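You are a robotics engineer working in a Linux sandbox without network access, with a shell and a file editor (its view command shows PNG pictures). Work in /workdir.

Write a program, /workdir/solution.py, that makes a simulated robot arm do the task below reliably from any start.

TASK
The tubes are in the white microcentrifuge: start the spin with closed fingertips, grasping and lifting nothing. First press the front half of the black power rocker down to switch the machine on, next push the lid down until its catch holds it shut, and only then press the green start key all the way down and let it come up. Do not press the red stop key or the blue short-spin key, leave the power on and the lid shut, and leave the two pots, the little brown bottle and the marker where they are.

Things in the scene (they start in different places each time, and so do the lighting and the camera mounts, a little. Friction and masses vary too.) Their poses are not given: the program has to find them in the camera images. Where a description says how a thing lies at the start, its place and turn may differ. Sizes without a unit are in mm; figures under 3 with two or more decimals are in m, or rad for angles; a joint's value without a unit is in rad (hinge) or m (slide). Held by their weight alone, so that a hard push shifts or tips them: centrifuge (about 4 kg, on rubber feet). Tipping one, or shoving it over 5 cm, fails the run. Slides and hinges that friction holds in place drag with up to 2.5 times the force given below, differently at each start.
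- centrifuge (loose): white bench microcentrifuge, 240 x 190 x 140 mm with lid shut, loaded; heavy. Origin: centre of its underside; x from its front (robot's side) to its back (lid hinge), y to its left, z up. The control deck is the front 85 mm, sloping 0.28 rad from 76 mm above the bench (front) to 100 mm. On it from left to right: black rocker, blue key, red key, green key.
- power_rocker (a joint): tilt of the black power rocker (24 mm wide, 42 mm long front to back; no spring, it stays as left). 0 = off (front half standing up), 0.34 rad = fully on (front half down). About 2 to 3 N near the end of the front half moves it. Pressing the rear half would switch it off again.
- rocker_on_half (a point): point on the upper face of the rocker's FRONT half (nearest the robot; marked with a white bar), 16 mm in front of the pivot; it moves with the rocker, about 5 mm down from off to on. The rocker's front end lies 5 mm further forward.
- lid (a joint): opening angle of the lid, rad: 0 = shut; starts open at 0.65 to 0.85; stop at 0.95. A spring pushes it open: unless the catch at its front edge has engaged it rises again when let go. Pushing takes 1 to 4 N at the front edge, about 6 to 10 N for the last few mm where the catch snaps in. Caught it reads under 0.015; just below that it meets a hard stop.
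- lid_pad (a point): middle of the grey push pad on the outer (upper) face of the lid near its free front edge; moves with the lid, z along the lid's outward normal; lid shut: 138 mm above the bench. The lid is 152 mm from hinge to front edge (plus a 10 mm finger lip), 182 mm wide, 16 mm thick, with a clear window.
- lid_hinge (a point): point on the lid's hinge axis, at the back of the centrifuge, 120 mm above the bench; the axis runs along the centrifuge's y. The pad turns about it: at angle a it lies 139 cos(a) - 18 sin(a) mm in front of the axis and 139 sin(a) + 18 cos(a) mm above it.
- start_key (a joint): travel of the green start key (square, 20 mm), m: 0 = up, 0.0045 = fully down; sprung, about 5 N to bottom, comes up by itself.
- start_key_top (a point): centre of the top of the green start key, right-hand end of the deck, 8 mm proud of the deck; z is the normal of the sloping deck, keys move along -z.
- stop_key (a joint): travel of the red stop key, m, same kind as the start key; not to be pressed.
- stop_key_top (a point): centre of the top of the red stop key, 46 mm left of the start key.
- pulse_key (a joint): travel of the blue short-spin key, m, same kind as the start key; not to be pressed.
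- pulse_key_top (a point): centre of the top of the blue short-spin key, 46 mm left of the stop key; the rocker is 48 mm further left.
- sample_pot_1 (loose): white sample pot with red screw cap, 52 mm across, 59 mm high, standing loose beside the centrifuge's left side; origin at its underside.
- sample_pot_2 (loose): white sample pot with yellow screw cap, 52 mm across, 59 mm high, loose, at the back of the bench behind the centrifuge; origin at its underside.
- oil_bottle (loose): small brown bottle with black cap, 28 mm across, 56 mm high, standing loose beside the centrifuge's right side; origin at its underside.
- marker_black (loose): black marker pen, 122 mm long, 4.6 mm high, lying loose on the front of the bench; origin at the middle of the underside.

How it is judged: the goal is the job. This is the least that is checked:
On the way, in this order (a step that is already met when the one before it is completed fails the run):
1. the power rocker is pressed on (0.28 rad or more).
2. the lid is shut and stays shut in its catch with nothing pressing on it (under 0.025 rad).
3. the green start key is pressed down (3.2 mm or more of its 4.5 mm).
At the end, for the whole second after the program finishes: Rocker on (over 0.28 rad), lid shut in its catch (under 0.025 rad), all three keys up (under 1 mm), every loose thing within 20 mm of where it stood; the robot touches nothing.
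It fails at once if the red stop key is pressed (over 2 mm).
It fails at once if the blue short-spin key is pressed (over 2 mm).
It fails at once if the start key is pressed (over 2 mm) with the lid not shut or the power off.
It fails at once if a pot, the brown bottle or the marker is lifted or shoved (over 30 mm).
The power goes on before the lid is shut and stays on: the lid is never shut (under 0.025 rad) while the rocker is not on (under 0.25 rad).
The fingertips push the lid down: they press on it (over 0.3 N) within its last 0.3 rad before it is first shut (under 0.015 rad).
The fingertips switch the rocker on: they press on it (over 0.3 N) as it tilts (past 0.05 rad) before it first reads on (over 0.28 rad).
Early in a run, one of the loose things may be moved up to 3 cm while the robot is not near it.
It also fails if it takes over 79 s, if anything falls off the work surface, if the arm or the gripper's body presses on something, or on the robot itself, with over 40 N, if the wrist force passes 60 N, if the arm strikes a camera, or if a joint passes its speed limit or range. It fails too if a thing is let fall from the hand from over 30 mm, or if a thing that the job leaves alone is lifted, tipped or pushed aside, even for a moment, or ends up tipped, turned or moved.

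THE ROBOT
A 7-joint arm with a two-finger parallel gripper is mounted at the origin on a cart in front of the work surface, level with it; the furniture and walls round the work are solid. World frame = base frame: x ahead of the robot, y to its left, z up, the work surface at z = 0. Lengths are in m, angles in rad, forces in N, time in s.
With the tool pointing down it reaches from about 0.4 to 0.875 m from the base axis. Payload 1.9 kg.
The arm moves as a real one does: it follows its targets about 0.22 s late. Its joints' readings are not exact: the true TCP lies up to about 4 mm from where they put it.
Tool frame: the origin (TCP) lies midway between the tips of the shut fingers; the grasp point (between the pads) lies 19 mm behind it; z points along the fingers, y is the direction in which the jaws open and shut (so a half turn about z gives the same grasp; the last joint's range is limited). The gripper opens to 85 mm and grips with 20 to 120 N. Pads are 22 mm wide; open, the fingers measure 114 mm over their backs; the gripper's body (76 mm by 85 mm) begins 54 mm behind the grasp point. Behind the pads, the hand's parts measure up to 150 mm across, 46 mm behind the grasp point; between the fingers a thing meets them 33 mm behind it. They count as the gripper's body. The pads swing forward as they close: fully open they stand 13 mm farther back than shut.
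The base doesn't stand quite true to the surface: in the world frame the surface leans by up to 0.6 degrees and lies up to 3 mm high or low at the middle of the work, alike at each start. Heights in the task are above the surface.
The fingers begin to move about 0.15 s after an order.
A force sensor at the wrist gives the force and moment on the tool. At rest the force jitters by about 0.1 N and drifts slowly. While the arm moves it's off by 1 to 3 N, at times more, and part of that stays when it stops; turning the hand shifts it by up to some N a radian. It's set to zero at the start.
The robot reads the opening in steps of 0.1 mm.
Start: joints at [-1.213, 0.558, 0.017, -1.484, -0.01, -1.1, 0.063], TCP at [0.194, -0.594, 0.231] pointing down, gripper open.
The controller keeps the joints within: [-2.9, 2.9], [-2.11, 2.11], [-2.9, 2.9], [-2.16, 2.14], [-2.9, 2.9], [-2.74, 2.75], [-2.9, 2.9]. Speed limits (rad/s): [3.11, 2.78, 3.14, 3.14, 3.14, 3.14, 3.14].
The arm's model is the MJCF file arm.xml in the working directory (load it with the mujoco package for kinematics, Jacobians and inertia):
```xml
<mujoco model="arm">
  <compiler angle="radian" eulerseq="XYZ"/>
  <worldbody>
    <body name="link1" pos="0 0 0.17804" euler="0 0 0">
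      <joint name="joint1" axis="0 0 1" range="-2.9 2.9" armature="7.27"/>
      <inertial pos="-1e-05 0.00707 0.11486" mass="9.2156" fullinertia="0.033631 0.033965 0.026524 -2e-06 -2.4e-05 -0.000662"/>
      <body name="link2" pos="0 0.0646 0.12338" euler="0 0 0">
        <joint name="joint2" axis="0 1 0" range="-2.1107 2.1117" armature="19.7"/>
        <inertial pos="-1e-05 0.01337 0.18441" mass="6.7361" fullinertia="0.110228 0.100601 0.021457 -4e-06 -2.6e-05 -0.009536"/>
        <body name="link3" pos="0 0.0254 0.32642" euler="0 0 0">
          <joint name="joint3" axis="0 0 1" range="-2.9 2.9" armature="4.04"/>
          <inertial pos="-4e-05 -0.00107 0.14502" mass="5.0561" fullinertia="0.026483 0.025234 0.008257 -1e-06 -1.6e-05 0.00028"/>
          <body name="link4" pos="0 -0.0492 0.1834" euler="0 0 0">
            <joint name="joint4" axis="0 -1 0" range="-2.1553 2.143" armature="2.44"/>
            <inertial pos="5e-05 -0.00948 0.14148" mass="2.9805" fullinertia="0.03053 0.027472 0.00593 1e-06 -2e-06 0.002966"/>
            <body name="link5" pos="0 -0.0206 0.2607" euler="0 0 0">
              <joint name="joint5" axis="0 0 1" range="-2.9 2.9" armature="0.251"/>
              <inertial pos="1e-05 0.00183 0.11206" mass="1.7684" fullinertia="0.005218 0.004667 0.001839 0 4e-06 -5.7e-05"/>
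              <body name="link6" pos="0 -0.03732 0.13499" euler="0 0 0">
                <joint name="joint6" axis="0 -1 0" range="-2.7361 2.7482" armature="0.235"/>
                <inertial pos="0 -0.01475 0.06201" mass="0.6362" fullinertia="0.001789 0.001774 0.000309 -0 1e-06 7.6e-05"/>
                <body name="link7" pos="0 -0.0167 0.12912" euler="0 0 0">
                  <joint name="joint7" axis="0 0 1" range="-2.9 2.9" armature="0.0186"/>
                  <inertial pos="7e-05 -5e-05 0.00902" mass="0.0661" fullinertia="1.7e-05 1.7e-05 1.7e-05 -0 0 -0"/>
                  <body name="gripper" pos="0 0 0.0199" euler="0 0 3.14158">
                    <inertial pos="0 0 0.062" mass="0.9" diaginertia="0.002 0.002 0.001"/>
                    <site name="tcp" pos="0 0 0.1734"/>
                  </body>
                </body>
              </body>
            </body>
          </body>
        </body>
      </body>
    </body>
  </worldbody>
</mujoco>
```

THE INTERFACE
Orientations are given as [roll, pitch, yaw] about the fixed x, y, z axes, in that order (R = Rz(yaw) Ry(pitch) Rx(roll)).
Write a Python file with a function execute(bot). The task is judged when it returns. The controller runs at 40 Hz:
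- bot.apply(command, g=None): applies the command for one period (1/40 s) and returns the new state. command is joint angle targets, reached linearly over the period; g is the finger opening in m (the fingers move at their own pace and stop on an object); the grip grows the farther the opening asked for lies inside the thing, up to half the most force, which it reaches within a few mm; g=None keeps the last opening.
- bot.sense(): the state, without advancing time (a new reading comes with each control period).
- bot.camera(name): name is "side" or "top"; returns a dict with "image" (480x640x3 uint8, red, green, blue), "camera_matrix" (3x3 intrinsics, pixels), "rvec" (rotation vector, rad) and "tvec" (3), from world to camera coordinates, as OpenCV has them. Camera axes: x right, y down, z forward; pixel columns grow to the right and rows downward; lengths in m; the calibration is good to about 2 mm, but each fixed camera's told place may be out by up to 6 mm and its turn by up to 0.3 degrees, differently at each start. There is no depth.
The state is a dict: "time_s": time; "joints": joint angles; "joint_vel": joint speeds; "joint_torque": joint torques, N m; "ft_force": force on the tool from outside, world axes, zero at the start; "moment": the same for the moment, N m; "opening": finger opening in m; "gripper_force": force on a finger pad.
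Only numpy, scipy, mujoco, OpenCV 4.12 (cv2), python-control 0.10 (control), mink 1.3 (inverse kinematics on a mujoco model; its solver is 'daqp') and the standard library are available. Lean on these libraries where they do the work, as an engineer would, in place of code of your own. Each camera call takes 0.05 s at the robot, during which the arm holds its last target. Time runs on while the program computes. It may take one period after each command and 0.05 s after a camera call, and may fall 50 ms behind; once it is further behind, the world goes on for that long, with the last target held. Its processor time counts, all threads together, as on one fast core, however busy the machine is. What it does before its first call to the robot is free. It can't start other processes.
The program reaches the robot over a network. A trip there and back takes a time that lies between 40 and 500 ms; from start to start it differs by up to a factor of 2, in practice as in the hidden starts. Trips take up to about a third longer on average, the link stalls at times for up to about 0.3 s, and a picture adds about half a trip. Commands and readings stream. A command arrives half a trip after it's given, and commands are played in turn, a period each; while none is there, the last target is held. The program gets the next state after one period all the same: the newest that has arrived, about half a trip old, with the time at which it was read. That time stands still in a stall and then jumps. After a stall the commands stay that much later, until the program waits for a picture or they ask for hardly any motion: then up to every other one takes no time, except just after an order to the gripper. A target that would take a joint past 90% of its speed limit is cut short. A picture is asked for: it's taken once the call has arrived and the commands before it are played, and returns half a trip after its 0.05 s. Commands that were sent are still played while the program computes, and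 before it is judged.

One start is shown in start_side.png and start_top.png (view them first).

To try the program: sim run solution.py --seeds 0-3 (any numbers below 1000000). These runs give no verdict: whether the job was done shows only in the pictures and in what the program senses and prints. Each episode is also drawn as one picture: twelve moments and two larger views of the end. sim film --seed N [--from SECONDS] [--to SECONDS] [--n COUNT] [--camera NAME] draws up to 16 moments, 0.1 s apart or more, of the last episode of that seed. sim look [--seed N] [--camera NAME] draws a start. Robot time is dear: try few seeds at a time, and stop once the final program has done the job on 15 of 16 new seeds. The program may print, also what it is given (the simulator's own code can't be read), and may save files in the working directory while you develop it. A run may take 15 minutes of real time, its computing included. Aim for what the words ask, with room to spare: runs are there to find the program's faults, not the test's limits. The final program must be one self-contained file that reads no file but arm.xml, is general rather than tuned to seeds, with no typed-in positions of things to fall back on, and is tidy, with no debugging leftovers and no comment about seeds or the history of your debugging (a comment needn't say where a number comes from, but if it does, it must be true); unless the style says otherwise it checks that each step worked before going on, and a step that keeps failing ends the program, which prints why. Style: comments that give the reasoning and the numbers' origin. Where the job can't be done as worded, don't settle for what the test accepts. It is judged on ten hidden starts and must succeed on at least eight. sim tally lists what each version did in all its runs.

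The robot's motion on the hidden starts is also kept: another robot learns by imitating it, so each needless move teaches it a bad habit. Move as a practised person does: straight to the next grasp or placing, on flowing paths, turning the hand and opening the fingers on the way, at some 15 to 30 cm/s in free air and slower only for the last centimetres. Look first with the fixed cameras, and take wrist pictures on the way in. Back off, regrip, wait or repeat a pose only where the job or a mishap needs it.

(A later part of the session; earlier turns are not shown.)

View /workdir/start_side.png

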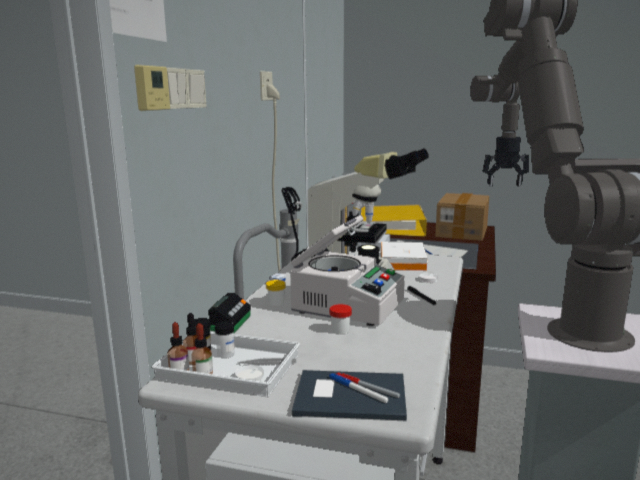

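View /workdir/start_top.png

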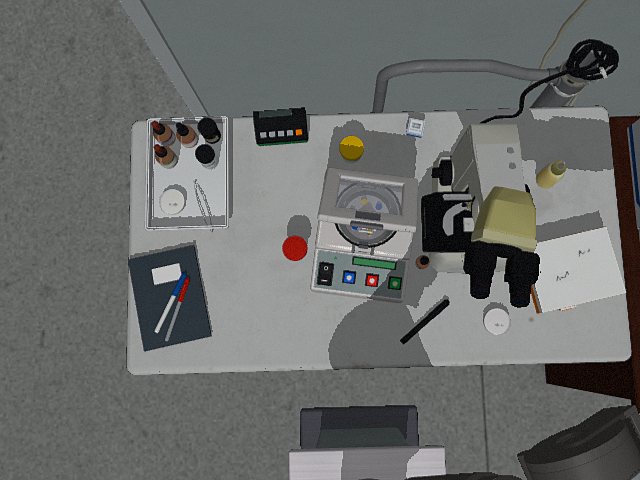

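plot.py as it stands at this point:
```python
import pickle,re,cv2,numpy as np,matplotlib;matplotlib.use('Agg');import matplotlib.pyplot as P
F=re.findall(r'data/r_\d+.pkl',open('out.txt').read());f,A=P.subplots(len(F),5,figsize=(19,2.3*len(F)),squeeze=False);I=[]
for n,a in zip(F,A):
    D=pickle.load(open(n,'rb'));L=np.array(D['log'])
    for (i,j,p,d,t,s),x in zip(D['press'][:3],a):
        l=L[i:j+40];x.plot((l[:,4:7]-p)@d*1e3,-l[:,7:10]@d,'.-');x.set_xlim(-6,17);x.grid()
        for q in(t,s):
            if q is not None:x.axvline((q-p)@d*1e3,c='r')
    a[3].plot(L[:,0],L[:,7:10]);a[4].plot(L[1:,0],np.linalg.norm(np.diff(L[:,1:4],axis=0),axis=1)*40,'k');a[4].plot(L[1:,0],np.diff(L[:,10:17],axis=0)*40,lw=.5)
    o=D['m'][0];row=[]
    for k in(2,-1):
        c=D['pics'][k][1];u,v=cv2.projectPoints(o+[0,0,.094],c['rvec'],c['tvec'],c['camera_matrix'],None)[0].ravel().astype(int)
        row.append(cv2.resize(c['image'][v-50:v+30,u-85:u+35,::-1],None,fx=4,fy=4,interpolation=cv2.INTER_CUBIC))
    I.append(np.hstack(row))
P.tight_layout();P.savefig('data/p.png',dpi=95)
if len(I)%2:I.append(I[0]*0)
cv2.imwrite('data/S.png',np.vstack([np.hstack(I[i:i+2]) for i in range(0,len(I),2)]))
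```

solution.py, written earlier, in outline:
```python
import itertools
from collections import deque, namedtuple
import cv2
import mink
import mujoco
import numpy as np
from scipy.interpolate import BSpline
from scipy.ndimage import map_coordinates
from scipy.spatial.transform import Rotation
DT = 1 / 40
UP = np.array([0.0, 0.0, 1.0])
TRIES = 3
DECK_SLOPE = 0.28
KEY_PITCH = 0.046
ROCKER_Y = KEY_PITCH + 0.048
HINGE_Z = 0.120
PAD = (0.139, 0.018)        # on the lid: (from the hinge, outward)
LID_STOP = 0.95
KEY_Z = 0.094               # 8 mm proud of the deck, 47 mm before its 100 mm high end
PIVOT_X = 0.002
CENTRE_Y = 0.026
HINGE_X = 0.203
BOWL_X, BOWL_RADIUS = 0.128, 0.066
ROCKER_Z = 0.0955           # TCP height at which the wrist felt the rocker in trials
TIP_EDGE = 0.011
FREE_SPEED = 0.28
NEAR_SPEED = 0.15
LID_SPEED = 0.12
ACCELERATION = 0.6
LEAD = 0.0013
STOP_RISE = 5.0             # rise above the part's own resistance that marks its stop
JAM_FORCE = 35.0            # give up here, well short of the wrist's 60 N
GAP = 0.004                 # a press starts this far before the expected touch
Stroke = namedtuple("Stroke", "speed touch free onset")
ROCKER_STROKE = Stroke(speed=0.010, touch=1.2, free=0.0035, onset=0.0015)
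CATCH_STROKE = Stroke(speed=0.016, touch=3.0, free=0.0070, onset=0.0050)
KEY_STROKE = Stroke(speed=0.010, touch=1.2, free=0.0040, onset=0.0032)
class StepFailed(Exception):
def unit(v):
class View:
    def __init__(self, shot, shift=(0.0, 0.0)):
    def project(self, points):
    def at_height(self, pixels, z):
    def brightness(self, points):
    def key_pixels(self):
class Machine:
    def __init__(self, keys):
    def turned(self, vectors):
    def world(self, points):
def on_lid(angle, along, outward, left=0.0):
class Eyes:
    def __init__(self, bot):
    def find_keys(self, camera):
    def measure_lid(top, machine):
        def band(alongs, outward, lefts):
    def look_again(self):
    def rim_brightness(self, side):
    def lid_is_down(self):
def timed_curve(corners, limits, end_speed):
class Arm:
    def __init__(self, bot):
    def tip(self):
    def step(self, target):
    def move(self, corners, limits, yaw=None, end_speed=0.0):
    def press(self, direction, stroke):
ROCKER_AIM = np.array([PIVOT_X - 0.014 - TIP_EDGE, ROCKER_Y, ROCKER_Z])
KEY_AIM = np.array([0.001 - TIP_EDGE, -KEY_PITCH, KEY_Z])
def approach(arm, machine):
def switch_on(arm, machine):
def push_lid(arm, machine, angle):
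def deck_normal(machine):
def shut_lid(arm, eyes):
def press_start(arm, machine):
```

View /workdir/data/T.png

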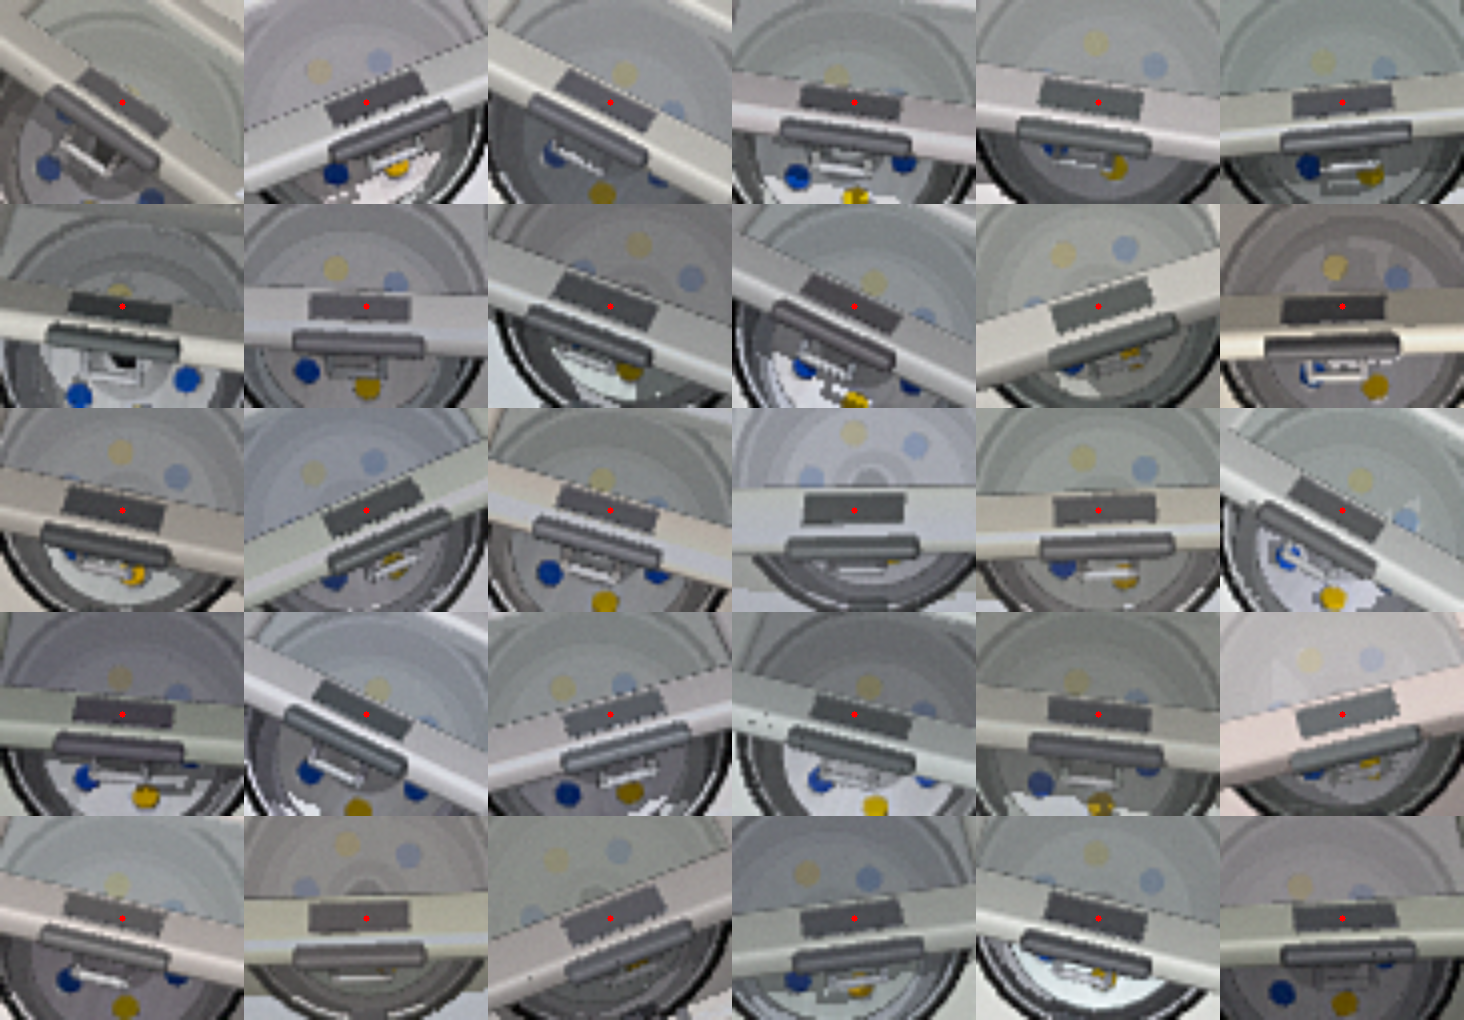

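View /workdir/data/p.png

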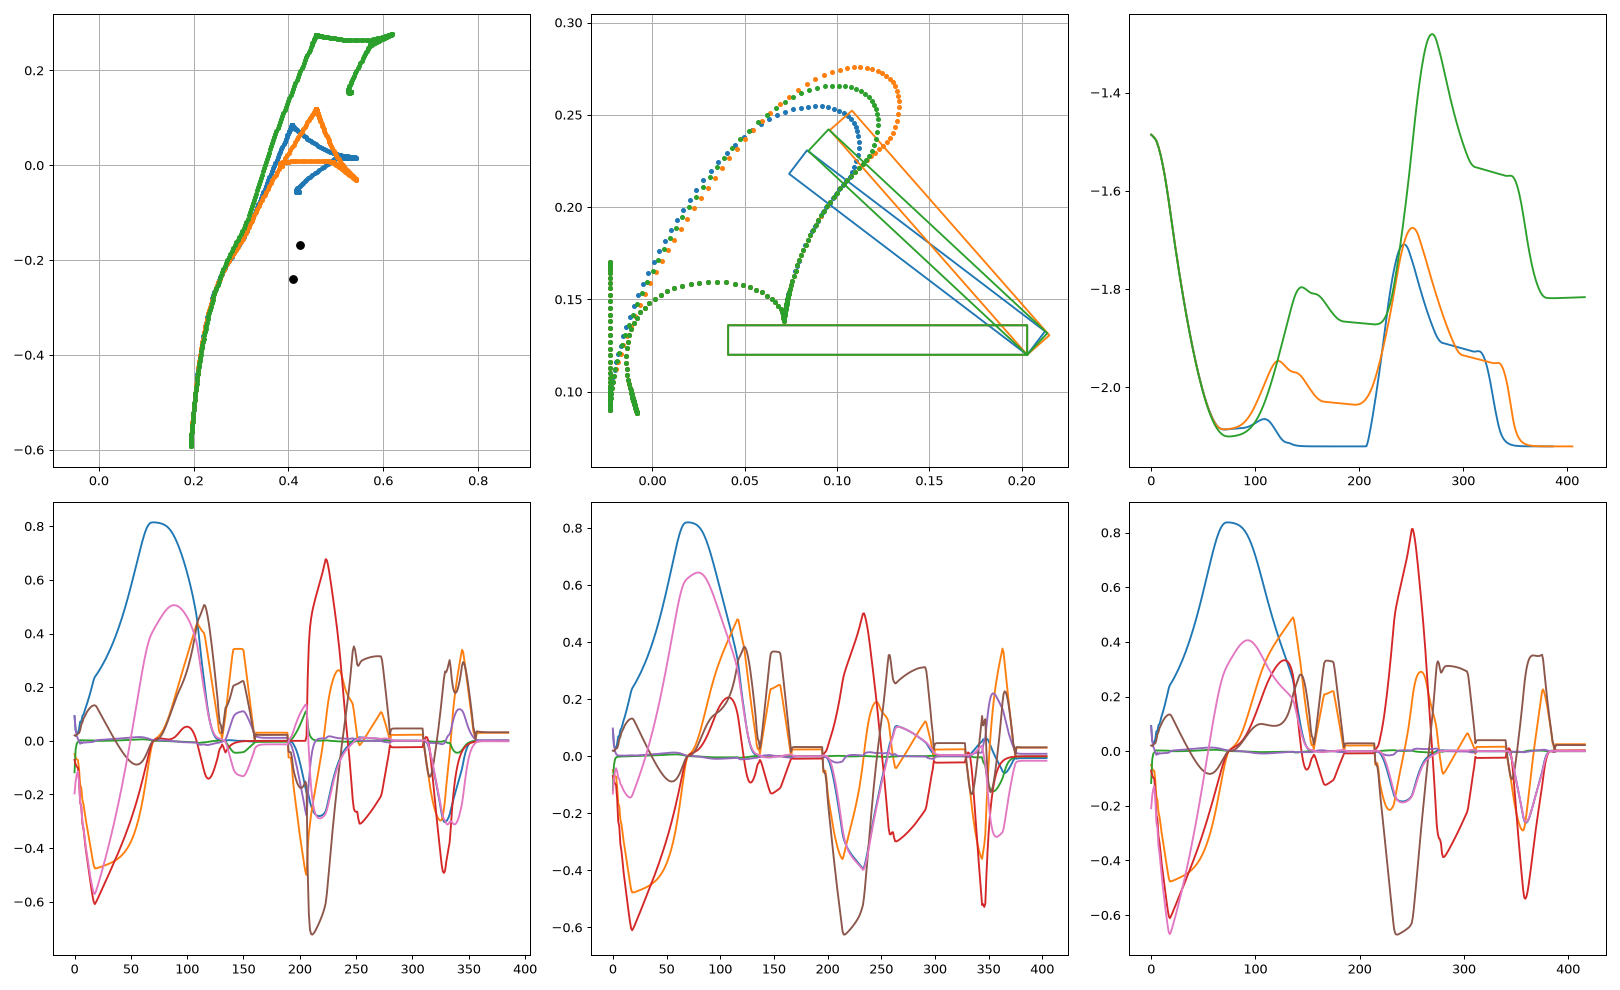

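```bash
cd /workdir; sh mkdev.sh; sim run dev.py --seeds 0-3 | tee out.txt; python3 plot.py
```

View /workdir/data/p.png

View /workdir/data/S.png

```text
seed 0: ran (18.48 s)
  peaks (forces smoothed over 0.04 s; joint_speed as a share of its limit): {'wrist_N': 18.23, 'joint_speed': 0.27}
  printed:
    pose [0.43  0.156 0.   ] yaw -0.32 lid 0.79 moved [0. 0. 0.]
    press t=7.9 dur 2.1 touch z 95.7 depth 3.8 travel 4.7
    press t=12.3 dur 1.9 touch z 146.3 depth 5.1 travel 8.0
    press t=15.2 dur 1.4 touch z 95.2 depth 3.0 travel 4.6
    Spin started: power on, lid latched, start key pressed to its stop.
    rim [70, 185] end 15.7 data/r_7010067.pkl
seed 1: ran (17.43 s)
  peaks (forces smoothed over 0.04 s; joint_speed as a share of its limit): {'wrist_N': 17.17, 'joint_speed': 0.26}
  printed:
    pose [0.454 0.073 0.   ] yaw -0.12 lid 0.69 moved [0. 0. 0.]
    press t=7.5 dur 2.4 touch z 95.5 depth 4.0 travel 6.6
    press t=11.7 dur 1.8 touch z 147.0 depth 4.3 travel 8.8
    press t=14.6 dur 1.4 touch z 93.5 depth 4.5 travel 4.7
    Spin started: power on, lid latched, start key pressed to its stop.
    rim [75, 162] end 15.1 data/r_6518844.pkl
seed 2: ran (17.09 s)
  peaks (forces smoothed over 0.04 s; joint_speed as a share of its limit): {'wrist_N': 26.42, 'joint_speed': 0.26}
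  printed:
    pose [0.494 0.121 0.   ] yaw 0.01 lid 0.75 moved [0. 0. 0.]
    press t=6.8 dur 1.4 touch z 96.1 depth 3.4 travel 3.2
    press t=11.2 dur 2.0 touch z 146.9 depth 5.1 travel 8.4
    press t=14.0 dur 1.2 touch z 96.7 depth 1.8 travel 4.7
    Spin started: power on, lid latched, start key pressed to its stop.
    rim [66, 209] end 14.6 data/r_7788857.pkl
seed 3: ran (18.45 s)
  peaks (forces smoothed over 0.04 s; joint_speed as a share of its limit): {'wrist_N': 18.23, 'joint_speed': 0.26}
  printed:
    pose [0.472 0.027 0.   ] yaw -0.34 lid 0.64 moved [0. 0. 0.]
    press t=7.6 dur 2.1 touch z 95.9 depth 3.6 travel 4.9
    press t=11.9 dur 2.1 touch z 146.6 depth 5.0 travel 8.4
    press t=15.2 dur 1.6 touch z 95.2 depth 3.1 travel 4.9
    Spin started: power on, lid latched, start key pressed to its stop.
    rim [65, 143] end 15.7 data/r_6721987.pkl
seed 0 drawn, picture: /workdir/pics/film_12_0.png
seed 1 drawn, picture: /workdir/pics/film_12_1.png
seed 2 drawn, picture: /workdir/pics/film_12_2.png
seed 3 drawn, picture: /workdir/pics/film_12_3.png
4 run
```

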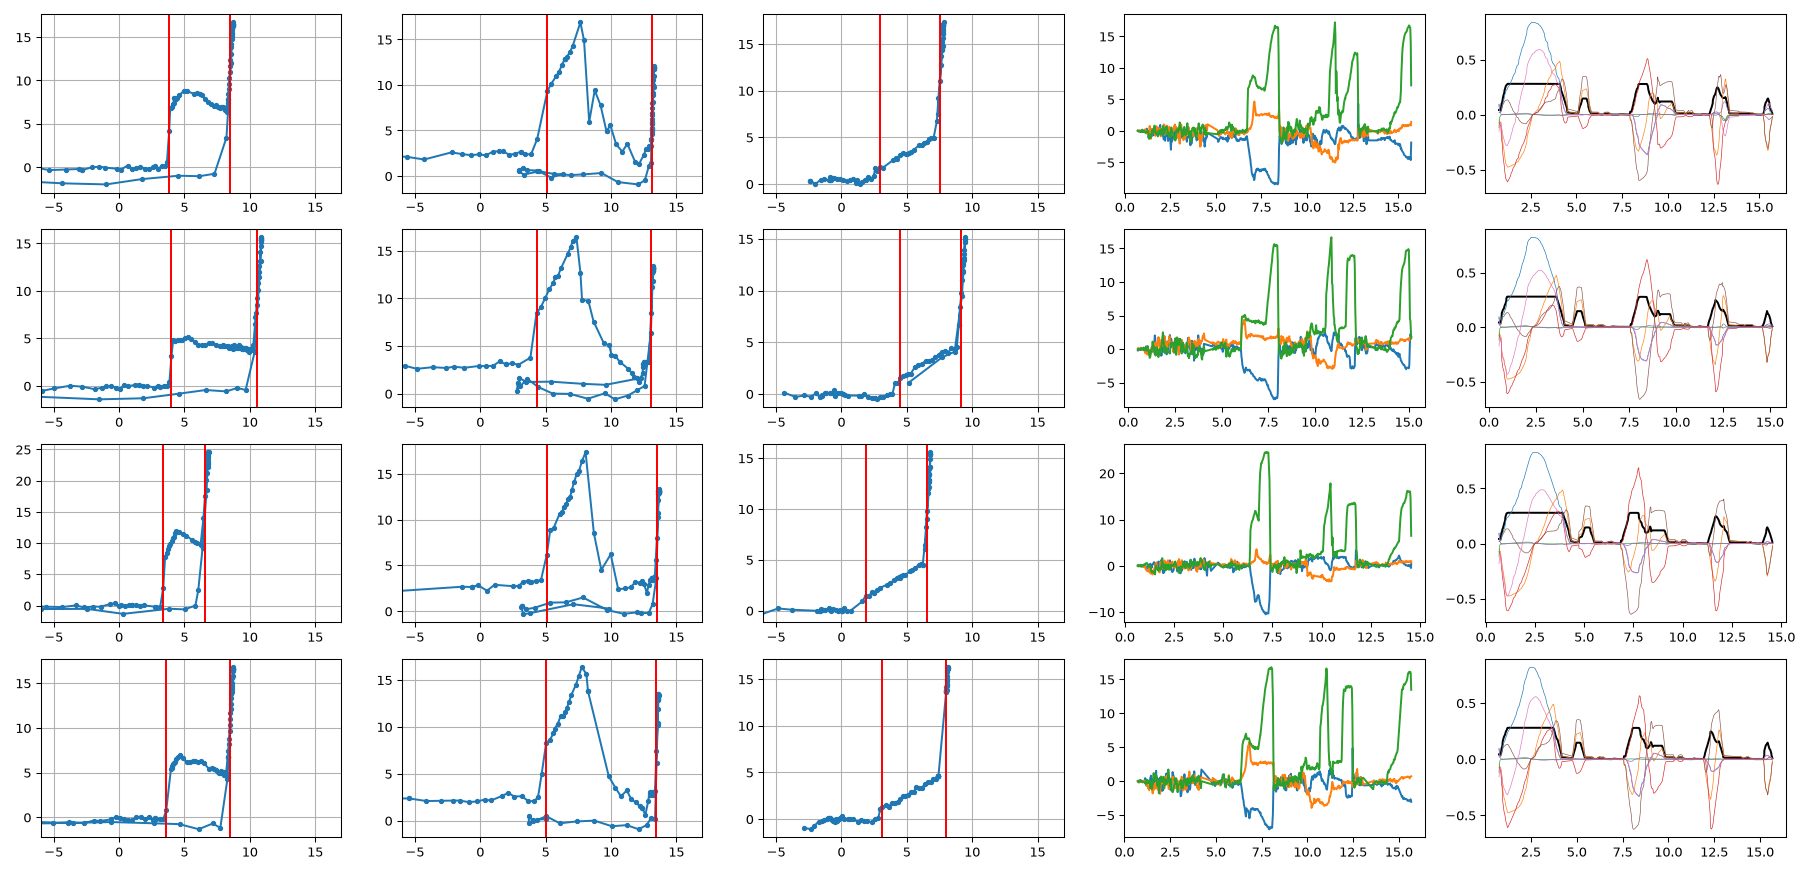

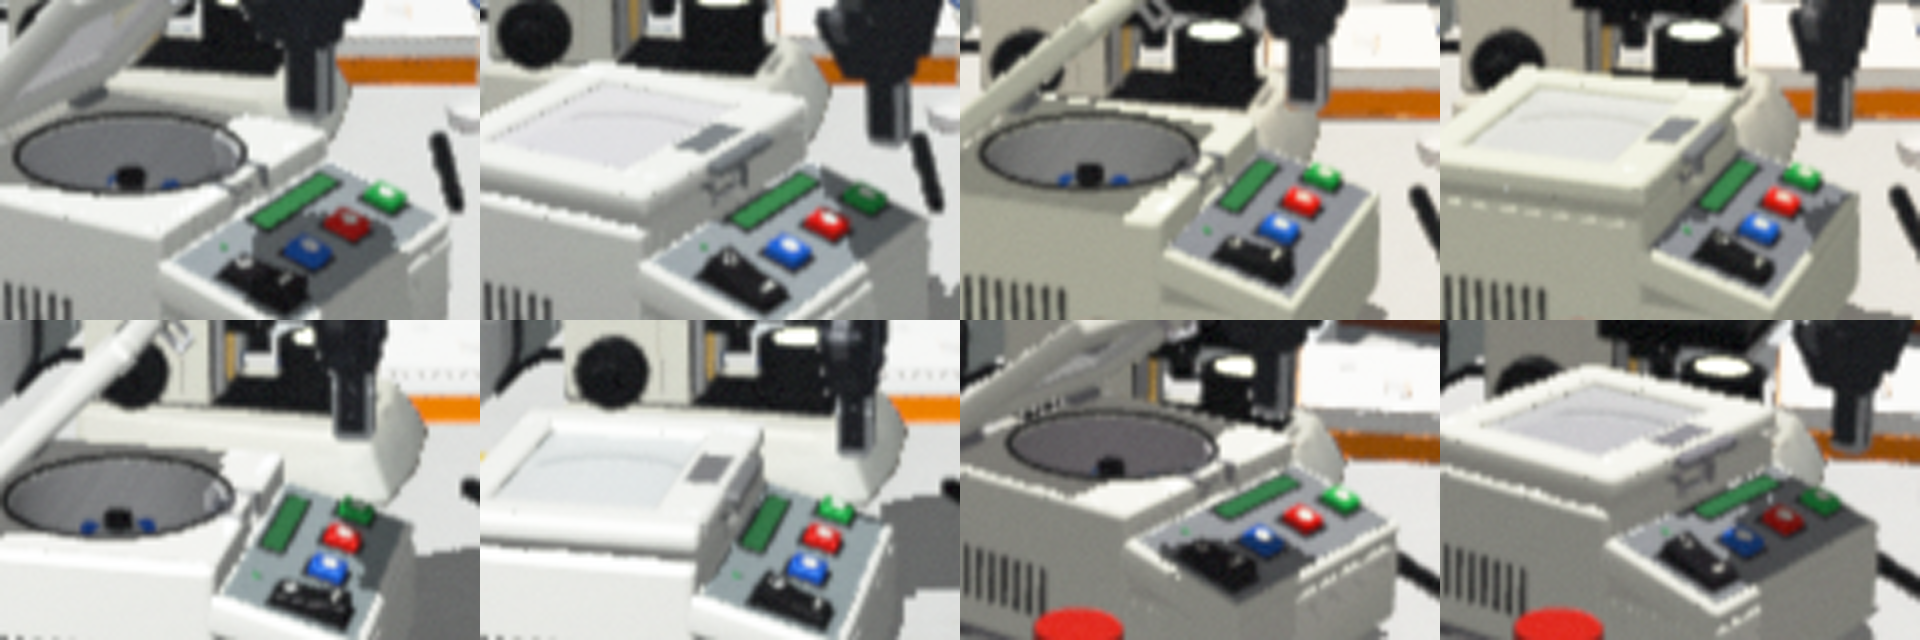

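```bash
cd /workdir; cat > off2.py <<'E'
from solution import *
import pickle,glob,matplotlib;matplotlib.use('Agg');import matplotlib.pyplot as P
F=sorted(glob.glob('data/r_*.pkl'));f,A=P.subplots(3,len(F),figsize=(18,11))
for n,a in zip(F,A.T):
    D=pickle.load(open(n,'rb'));o,yaw,sh,_=D['m'];v0=View(D['pics'][1][1],sh);v=View(D['pics'][2][1],sh)
    class B:sense=lambda:D['pics'][2][3]
    tip=Arm(B).tip();tg=D['log'][D['pics'][2][2]-1][1:4];ac=unit(np.cross(tip-v.eye,UP));ex=np.array([np.cos(yaw),np.sin(yaw),0]);c=abs(ac@ex);half=.011*c+.007*np.sqrt(1-c*c)
    def patch(v,s,h):return v.brightness((tip+s[None,:,None]*ac+h[:,None,None]*UP).reshape(-1,3)).reshape(len(h),-1)
    s=np.linspace(-.04,.04,161);h=np.linspace(.07,-.02,181)
    for x,w in zip(a,(v,v0)):x.imshow(patch(w,s,h),extent=(-40,40,-20,70),cmap='gray',vmin=0,vmax=255)
    s=np.arange(-.012,.012,.00025);h=np.linspace(0,.03,16)
    dk=lambda s:patch(v0,s,h)-patch(v,s,h)
    E=[(dk(s+g*(half-.002))-dk(s+g*(half+.002))).mean(0) for g in(-1,1)];E2=[(patch(v,s+g*(half+.002),h)-patch(v,s+g*(half-.002),h)).mean(0) for g in(-1,1)]
    a[2].plot(s*1e3,np.array(E).T);a[2].plot(s*1e3,np.array(E2).T,':');b=s[np.argmax(sum(E))]
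    for g in(-1,1):a[0].axvline((b+g*half)*1e3,c='r',lw=.5)
    p=D['press'][0];print(n,(tip-tg).round(4),'seen x err %.1f'%(b*(ac@ex)*1e3),'travel %.1f'%((p[4]-p[5])[2]*1e3),round(c,2))
P.tight_layout();P.savefig('data/p.png',dpi=85)
E
python3 off2.py
```

View /workdir/data/p.png

```text
data/r_6518844.pkl [-0.0014  0.0003  0.0068] seen x err -5.5 travel 6.6 0.96
data/r_6721987.pkl [-0.0029 -0.0004  0.0041] seen x err -2.3 travel 4.9 0.85
data/r_7010067.pkl [-0.0024 -0.0011  0.003 ] seen x err -2.0 travel 4.7 0.87
data/r_7788857.pkl [-0.0049 -0.0018  0.0074] seen x err 2.7 travel 3.2 0.98
```

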